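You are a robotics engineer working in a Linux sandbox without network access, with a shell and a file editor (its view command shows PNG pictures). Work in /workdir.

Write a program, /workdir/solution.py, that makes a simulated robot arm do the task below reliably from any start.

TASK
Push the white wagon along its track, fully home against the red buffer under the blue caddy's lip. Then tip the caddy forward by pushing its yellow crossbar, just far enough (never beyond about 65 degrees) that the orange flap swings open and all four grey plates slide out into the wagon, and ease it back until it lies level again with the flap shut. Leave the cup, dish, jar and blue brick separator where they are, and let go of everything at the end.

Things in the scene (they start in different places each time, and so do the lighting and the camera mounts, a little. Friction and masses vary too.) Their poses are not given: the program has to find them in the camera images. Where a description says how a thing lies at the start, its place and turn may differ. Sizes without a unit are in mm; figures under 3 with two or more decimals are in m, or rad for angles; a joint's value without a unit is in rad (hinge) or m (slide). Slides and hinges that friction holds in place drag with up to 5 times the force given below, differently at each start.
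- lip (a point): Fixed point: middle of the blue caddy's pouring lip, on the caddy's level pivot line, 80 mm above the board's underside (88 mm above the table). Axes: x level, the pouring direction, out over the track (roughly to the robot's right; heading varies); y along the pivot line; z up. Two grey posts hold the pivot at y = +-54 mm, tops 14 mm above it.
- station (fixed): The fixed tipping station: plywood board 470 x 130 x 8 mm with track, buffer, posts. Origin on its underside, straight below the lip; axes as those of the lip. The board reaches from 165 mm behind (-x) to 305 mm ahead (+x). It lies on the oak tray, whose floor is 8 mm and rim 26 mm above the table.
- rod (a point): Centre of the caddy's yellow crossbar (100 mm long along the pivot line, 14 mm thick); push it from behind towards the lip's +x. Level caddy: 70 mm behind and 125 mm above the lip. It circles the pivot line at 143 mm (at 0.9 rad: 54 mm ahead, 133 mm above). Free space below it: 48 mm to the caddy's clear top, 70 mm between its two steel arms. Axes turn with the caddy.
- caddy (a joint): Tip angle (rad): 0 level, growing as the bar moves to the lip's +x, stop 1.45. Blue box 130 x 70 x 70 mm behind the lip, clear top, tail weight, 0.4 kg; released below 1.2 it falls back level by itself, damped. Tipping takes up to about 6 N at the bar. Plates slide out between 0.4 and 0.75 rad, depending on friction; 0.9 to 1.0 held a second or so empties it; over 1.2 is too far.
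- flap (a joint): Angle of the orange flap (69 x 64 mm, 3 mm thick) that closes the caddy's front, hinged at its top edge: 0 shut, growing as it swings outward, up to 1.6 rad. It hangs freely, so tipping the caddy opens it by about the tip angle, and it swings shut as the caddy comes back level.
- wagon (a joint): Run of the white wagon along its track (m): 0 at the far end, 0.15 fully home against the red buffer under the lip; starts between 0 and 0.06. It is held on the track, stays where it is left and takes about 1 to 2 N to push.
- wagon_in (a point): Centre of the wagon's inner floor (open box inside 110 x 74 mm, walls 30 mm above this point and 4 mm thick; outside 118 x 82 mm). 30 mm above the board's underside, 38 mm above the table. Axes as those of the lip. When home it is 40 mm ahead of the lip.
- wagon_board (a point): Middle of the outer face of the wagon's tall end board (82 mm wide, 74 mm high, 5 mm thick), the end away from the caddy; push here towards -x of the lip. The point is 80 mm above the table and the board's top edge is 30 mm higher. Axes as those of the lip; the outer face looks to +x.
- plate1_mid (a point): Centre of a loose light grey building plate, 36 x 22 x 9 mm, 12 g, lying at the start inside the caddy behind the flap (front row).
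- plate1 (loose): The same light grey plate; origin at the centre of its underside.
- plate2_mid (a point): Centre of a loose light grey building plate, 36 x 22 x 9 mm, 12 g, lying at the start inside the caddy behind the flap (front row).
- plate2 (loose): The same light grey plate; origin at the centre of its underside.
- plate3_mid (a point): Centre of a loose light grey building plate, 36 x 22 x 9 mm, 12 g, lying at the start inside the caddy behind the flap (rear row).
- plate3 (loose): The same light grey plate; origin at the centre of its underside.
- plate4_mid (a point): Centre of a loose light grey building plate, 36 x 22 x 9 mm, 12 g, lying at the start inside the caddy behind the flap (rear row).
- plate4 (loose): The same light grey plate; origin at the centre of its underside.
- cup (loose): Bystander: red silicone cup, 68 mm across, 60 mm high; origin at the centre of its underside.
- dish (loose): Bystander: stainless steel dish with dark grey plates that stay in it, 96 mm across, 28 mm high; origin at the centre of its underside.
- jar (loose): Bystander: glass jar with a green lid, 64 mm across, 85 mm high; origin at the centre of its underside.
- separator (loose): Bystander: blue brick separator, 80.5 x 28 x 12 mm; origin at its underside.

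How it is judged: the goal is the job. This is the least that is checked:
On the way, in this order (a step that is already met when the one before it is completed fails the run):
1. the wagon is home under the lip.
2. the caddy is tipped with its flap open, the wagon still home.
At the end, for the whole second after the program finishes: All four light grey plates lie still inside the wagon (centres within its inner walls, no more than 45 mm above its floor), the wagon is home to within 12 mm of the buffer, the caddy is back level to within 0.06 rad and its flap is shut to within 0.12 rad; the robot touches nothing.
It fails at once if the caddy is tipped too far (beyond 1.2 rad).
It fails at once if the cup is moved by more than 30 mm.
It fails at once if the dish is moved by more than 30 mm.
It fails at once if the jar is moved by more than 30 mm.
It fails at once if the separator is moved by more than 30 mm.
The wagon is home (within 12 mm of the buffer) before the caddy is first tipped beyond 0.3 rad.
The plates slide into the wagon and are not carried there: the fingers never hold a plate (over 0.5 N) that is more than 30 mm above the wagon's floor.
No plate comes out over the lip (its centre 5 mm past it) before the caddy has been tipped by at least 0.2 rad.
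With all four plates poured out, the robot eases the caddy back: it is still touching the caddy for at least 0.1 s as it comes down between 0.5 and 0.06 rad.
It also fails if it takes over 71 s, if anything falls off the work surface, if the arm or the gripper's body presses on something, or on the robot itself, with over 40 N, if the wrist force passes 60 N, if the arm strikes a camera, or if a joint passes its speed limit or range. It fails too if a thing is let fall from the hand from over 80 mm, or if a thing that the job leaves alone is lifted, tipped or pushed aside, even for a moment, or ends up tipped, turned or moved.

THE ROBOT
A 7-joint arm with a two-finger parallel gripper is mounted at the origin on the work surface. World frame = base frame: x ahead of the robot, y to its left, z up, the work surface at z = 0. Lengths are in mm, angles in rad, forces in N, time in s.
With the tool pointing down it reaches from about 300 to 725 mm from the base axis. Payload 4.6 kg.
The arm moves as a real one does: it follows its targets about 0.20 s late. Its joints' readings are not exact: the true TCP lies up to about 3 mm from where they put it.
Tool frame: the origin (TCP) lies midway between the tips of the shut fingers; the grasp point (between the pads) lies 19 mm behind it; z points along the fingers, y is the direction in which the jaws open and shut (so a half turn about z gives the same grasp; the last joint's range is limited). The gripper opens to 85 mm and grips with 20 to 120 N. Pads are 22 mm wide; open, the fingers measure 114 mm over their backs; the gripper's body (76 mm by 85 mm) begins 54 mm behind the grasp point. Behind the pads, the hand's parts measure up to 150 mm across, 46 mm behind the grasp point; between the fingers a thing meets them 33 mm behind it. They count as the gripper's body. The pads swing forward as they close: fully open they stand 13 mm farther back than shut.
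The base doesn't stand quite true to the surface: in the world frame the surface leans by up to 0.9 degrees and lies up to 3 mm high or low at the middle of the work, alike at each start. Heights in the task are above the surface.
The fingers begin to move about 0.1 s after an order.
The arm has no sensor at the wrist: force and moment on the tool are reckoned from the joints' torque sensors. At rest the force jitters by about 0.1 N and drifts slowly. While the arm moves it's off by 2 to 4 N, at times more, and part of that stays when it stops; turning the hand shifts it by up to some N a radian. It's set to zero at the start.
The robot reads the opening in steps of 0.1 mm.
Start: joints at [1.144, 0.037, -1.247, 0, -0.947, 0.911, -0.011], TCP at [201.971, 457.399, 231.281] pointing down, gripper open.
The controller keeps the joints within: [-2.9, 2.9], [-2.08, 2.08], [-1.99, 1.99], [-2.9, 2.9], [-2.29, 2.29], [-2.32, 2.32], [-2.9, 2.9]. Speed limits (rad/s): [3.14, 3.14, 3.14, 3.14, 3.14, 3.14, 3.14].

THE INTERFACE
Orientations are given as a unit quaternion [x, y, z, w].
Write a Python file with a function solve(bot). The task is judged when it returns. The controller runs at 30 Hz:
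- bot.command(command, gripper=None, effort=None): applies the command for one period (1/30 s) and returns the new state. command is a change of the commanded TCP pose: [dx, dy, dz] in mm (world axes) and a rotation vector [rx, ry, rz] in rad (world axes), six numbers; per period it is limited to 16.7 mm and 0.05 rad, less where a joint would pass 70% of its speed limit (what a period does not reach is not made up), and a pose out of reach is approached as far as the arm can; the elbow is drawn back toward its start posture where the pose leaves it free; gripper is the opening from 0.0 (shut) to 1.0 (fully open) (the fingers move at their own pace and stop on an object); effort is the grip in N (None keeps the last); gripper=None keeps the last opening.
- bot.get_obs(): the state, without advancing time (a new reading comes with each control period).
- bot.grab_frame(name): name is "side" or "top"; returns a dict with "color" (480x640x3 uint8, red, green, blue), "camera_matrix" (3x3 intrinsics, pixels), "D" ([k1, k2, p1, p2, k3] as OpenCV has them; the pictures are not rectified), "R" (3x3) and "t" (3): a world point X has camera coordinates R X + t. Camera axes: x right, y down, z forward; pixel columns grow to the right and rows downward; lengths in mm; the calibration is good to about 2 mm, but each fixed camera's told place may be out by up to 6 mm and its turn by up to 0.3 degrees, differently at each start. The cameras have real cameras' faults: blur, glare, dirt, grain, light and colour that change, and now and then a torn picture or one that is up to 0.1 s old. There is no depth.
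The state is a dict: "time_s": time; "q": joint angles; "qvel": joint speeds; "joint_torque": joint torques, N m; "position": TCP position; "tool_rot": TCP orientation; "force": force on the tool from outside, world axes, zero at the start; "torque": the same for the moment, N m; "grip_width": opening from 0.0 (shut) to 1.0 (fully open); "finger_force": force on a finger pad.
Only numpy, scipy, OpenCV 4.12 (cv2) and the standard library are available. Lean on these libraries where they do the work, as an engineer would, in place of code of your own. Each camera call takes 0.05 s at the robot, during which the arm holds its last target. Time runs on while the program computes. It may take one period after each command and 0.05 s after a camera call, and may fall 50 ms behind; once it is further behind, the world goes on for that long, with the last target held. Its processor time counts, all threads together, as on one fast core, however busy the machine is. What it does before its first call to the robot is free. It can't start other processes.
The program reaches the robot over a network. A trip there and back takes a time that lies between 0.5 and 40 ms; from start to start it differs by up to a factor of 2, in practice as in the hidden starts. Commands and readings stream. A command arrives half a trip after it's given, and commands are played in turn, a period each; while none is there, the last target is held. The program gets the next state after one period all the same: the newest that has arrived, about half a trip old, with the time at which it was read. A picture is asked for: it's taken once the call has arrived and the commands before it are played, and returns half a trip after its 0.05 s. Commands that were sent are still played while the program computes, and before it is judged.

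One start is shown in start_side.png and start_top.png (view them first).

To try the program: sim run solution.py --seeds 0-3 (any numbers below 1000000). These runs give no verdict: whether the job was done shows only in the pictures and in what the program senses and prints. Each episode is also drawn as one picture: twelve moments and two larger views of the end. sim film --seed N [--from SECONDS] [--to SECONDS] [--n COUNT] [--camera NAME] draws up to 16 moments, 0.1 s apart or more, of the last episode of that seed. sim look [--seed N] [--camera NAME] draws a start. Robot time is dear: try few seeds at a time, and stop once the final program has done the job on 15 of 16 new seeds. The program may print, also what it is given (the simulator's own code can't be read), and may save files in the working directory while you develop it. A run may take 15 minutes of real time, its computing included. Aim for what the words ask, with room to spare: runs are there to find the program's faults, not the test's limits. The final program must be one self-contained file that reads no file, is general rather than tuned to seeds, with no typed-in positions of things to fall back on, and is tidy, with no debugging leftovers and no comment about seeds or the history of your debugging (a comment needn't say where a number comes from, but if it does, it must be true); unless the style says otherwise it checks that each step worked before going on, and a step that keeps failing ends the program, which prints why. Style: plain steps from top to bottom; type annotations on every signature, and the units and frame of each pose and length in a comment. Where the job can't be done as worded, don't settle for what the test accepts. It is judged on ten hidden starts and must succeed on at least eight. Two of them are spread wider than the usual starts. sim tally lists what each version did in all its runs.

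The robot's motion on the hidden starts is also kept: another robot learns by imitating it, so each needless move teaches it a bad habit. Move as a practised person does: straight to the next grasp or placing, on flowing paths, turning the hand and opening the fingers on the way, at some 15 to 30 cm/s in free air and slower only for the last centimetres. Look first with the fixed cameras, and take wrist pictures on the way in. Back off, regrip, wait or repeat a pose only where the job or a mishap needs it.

View /workdir/start_side.png

View /workdir/start_top.png

```bash
cd /workdir; ls -la; sim --help; sim run --help; sim look --help; sim film --help; nproc; python3 -V
```

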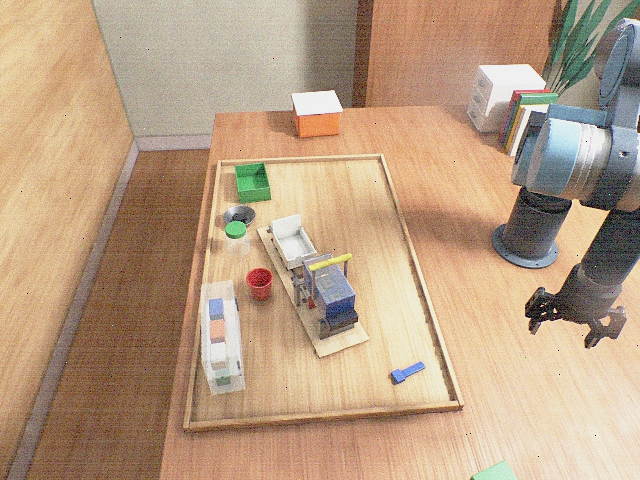

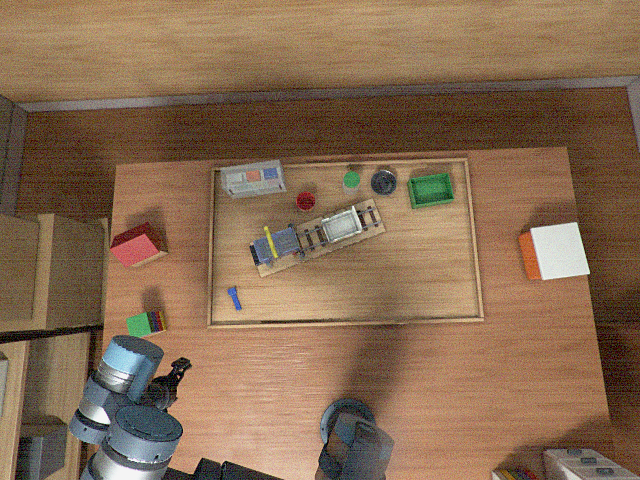

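```text
total 1380
drwxr-xr-x  3 agent agent   4096 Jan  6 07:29 .
drwxr-xr-x 23 root  root    4096 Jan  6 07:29 ..
drwxr-xr-x  2 agent agent   4096 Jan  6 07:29 pics
-rw-r--r--  1 agent agent 679151 Jan  1  1970 start_side.png
-rw-r--r--  1 agent agent 718851 Jan  1  1970 start_top.png
usage: sim [-h] {run,look,film,tally} ...

positional arguments:
  {run,look,film,tally}

options:
  -h, --help            show this help message and exit
usage: sim run [-h] [--seeds SEEDS] [--film] program

positional arguments:
  program

options:
  -h, --help     show this help message and exit
  --seeds SEEDS
  --film
usage: sim look [-h] [--seed SEED] [--camera CAMERA]

options:
  -h, --help       show this help message and exit
  --seed SEED
  --camera CAMERA
usage: sim film [-h] [--seed SEED] [--from START] [--to STOP] [--n N]
                [--camera CAMERA]

options:
  -h, --help       show this help message and exit
  --seed SEED
  --from START
  --to STOP
  --n N
  --camera CAMERA
4
Python 3.13.15
```

```bash
cd /workdir; ls pics; mkdir -p data; cat > grab.py <<'E'
import numpy as np, pickle, time, os
def solve(bot):
    o=bot.get_obs()
    fr={n:[bot.grab_frame(n) for _ in range(4)] for n in ("side","top")}
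    k=len(os.listdir('/workdir/data'))
    fn='/workdir/data/g_%d.pkl'%time.time_ns()
    pickle.dump((o,fr),open(fn,'wb'))
    print(fn)
    np.set_printoptions(precision=3,suppress=True)
    print(o)
    for n in fr:
        f=fr[n][0]; print(n,{k:v for k,v in f.items() if k!='color'}, -np.array(f['R']).T@f['t'])
E
sim run grab.py --seeds 0-1; ls data pics
```

```text
seed 0: ran (1.82 s)
  peaks (forces smoothed over 0.04 s; joint_speed as a share of its limit): {'wrist_N': 0.05, 'joint_speed': 0.0}
  printed:
    /workdir/data/g_1799220712574101549.pkl
    {'time_s': 0.0, 'q': array([ 1.144,  0.037, -1.247,  0.   , -0.947,  0.911, -0.011]), 'qvel': array([-0.002, -0.002, -0.002,  0.   ,  0.001,  0.003,  0.001]), 'joint_torque': array([  0.416, -55.794,  48.291,  -2.921,   7.143,  -0.005,   0.012]), 'position': array([201.867, 457.23 , 231.045]), 'tool_rot': array([ 0.838,  0.546, -0.   ,  0.   ]), 'force': array([0., 0., 0.]), 'torque': array([-0.002, -0.001, -0.002]), 'finger_force': 0.0, 'grip_width': 1.0}
    side {'camera_matrix': array([[461.06 ,   0.   , 322.1  ],
           [  0.   , 460.913, 239.187],
           [  0.   ,   0.   ,   1.   ]]), 'D': array([ 0.008, -0.05 , -0.   , -0.   ,  0.033]), 'R': array([[-0.998,  0.067,  0.008],
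           [ 0.039,  0.662, -0.749],
           [-0.056, -0.747, -0.663]]), 't': array([ 610.48 ,   57.833, 1306.138])} [679.528 896.196 903.937]
    top {'camera_matrix': array([[366.73,   0.  , 320.78],
           [  0.  , 366.79, 231.74],
           [  0.  ,   0.  ,   1.  ]]), 'D': array([-0.033,  0.037, -0.   ,  0.   , -0.013]), 'R': array([[-0.007, -1.   ,  0.005],
           [-0.983,  0.006, -0.186],
           [ 0.186, -0.006, -0.983]]), 't': array([  45.414,  631.572, 1174.286])} [ 402.435   48.195 1271.069]
seed 1: ran (1.82 s)
  peaks (forces smoothed over 0.04 s; joint_speed as a share of its limit): {'wrist_N': 0.05, 'joint_speed': 0.0}
  printed:
    /workdir/data/g_1799220713023470239.pkl
    {'time_s': 0.0, 'q': array([ 1.144,  0.037, -1.247,  0.   , -0.947,  0.911, -0.011]), 'qvel': array([-0.002, -0.001,  0.002,  0.002,  0.001,  0.001,  0.001]), 'joint_torque': array([  0.418, -55.781,  48.298,  -2.906,   7.155,   0.001,   0.012]), 'position': array([201.865, 457.227, 231.043]), 'tool_rot': array([ 0.838,  0.546, -0.   ,  0.   ]), 'force': array([0., 0., 0.]), 'torque': array([ 0.002, -0.005,  0.002]), 'finger_force': 0.0, 'grip_width': 1.0}
    side {'camera_matrix': array([[461.06 ,   0.   , 322.1  ],
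           [  0.   , 460.913, 239.187],
           [  0.   ,   0.   ,   1.   ]]), 'D': array([ 0.008, -0.05 , -0.   , -0.   ,  0.033]), 'R': array([[-0.995,  0.1  , -0.024],
           [ 0.085,  0.663, -0.744],
           [-0.058, -0.742, -0.668]]), 't': array([ 606.842,   21.553, 1328.427])} [678.981 910.566 918.311]
    top {'camera_matrix': array([[366.73,   0.  , 320.78],
           [  0.  , 366.79, 231.74],
           [  0.  ,   0.  ,   1.  ]]), 'D': array([-0.033,  0.037, -0.   ,  0.   , -0.013]), 'R': array([[-0.02 , -1.   , -0.002],
           [-0.981,  0.02 , -0.194],
           [ 0.194, -0.002, -0.981]]), 't': array([  68.827,  627.178, 1192.717])} [ 384.763   58.827 1291.96 ]
2 run
data:
g_1799220712574101549.pkl
g_1799220713023470239.pkl

pics:
```

```bash
cd /workdir; sim run grab.py --seeds 2-15 | grep -E "seed|pkl"; ls pics; cat > ld.py <<'E'
import pickle,glob,numpy as np,cv2
def load():
    return [pickle.load(open(f,'rb')) for f in sorted(glob.glob('/workdir/data/g_*.pkl'))]
E
python3 - <<'E'
from ld import *
D=load()
for n,box in (('side',(130,130,500,440)),('top',(170,120,540,350))):
    ims=[]
    for o,fr in D:
        im=np.median([f['color'] for f in fr[n]],0).astype(np.uint8)
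        ims.append(im[box[1]:box[3],box[0]:box[2],::-1])
    cv2.imwrite(f'pics/all_{n}.png',np.vstack([np.hstack(ims[i:i+4]) for i in range(0,16,4)]))
E
```

View /workdir/pics/all_side.png

View /workdir/pics/all_top.png

```text
seed 2: ran (1.89 s)
    /workdir/data/g_1799220728138867482.pkl
seed 3: ran (1.89 s)
    /workdir/data/g_1799220728244607420.pkl
seed 4: ran (1.83 s)
    /workdir/data/g_1799220728269282797.pkl
seed 5: ran (1.8 s)
    /workdir/data/g_1799220728396579966.pkl
seed 6: ran (1.87 s)
    /workdir/data/g_1799220734791868986.pkl
seed 7: ran (1.83 s)
    /workdir/data/g_1799220735222120147.pkl
seed 8: ran (1.82 s)
    /workdir/data/g_1799220736322296937.pkl
seed 9: ran (1.81 s)
    /workdir/data/g_1799220734919999177.pkl
seed 10: ran (1.82 s)
    /workdir/data/g_1799220742296470959.pkl
seed 11: ran (1.82 s)
    /workdir/data/g_1799220741968331490.pkl
seed 12: ran (1.81 s)
    /workdir/data/g_1799220742291176891.pkl
seed 13: ran (1.87 s)
    /workdir/data/g_1799220743447310584.pkl
seed 14: ran (1.87 s)
    /workdir/data/g_1799220747748510153.pkl
seed 15: ran (1.82 s)
    /workdir/data/g_1799220747960076878.pkl
```

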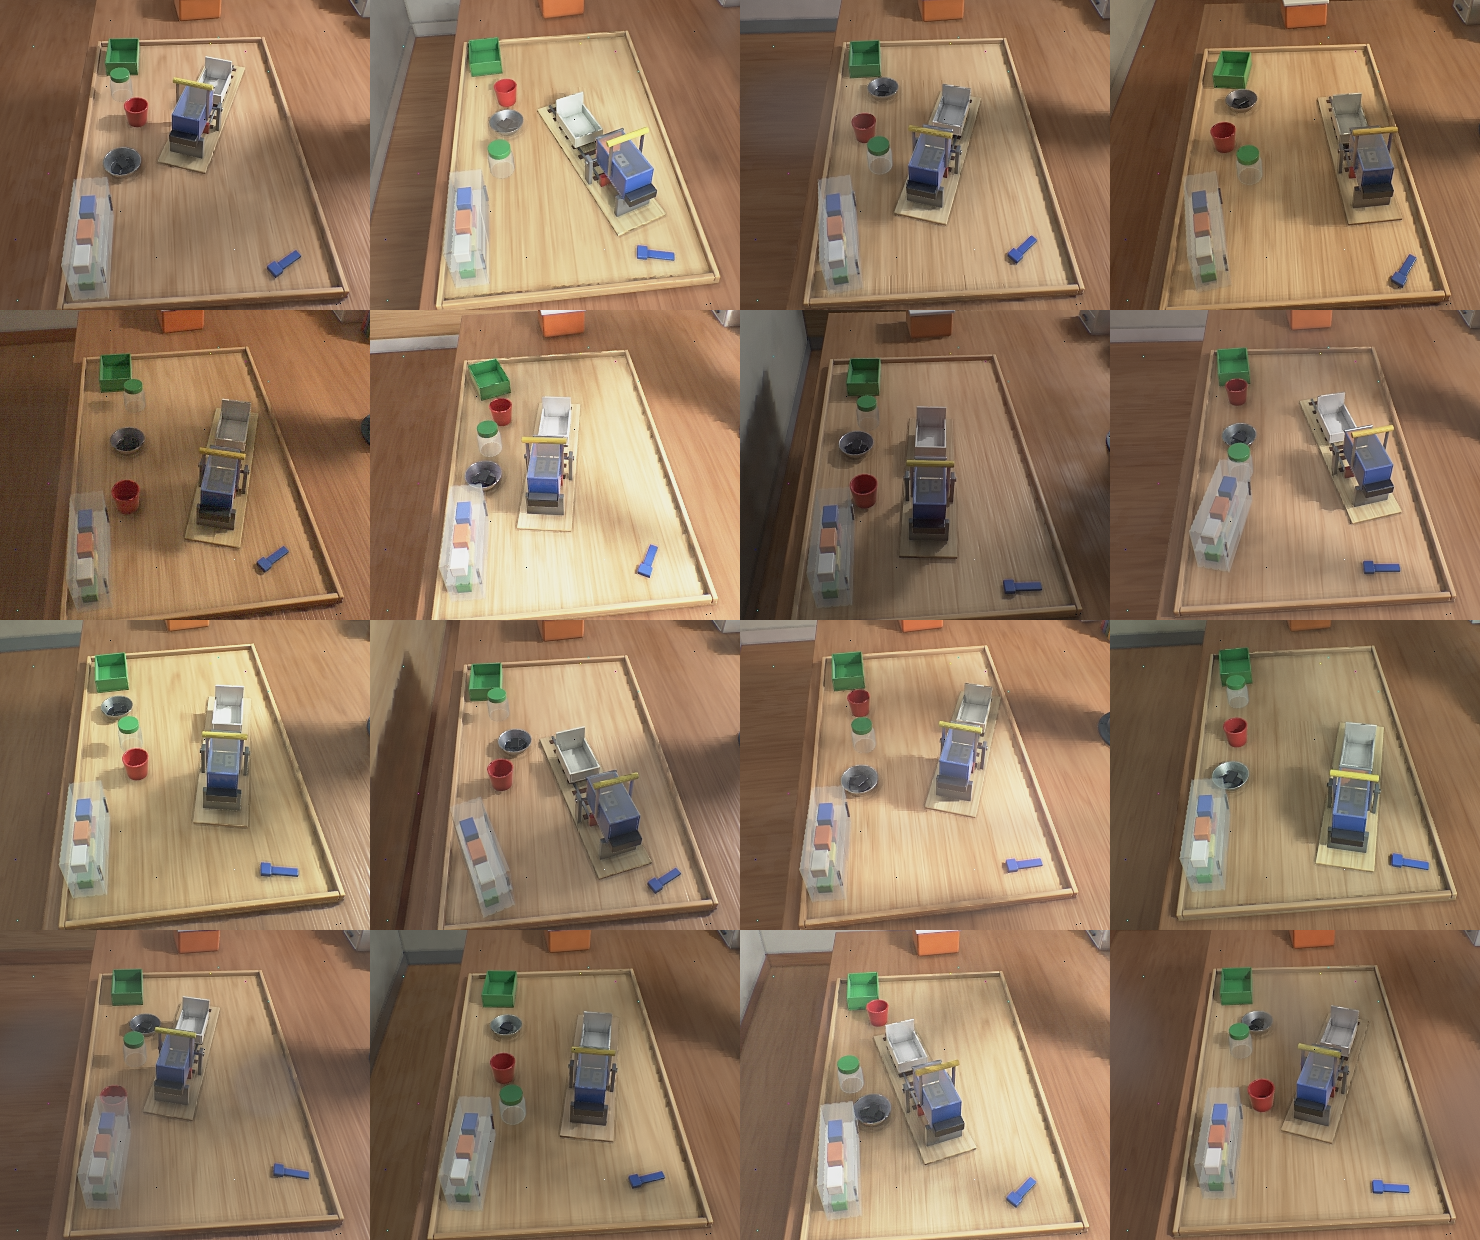

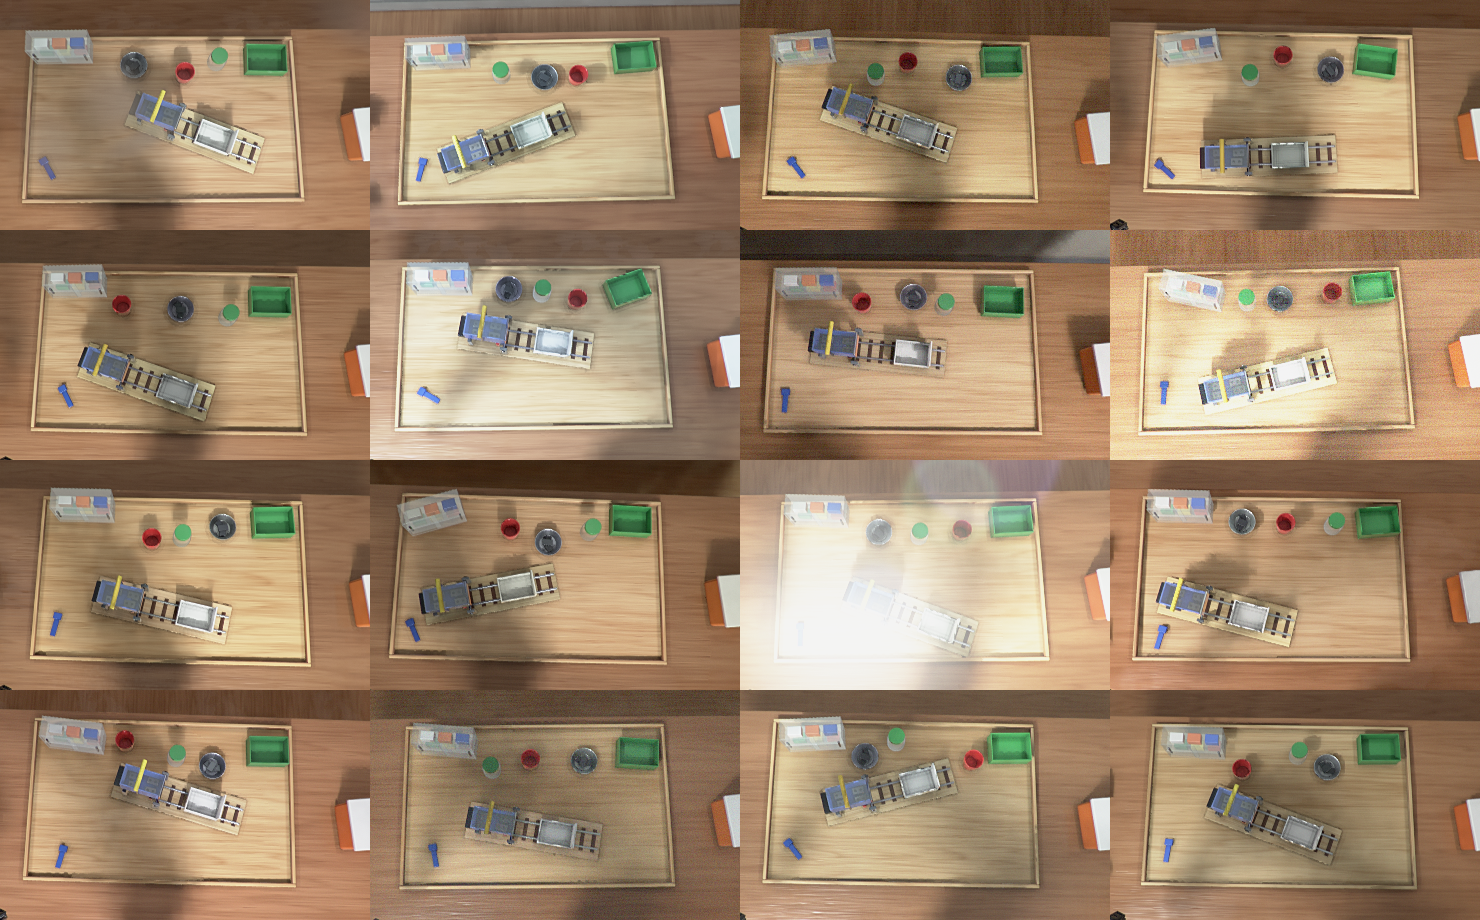

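```bash
cd /workdir; python3 - <<'E'
from ld import *
D=load()
def crop(i,n,c,r,s):
    im=np.mean([f['color'] for f in D[i][1][n]],0).astype(np.uint8)[...,::-1]
    return cv2.resize(im[c[1]-r[1]:c[1]+r[1],c[0]-r[0]:c[0]+r[0]],None,fx=s,fy=s,interpolation=cv2.INTER_CUBIC)
a=np.hstack([crop(1,'side',(360,290),(75,85),5),crop(7,'side',(375,280),(75,85),5)])
b=np.hstack([crop(1,'top',(305,260),(75,45),5),crop(10,'top',(340,275),(75,45),5)])
cv2.imwrite('pics/z.png',np.vstack([a,b]))
cv2.imwrite('pics/z2.png',np.hstack([f['color'][200:350,220:460,::-1] for f in D[10][1]['top']]))
E
```

View /workdir/pics/z.png

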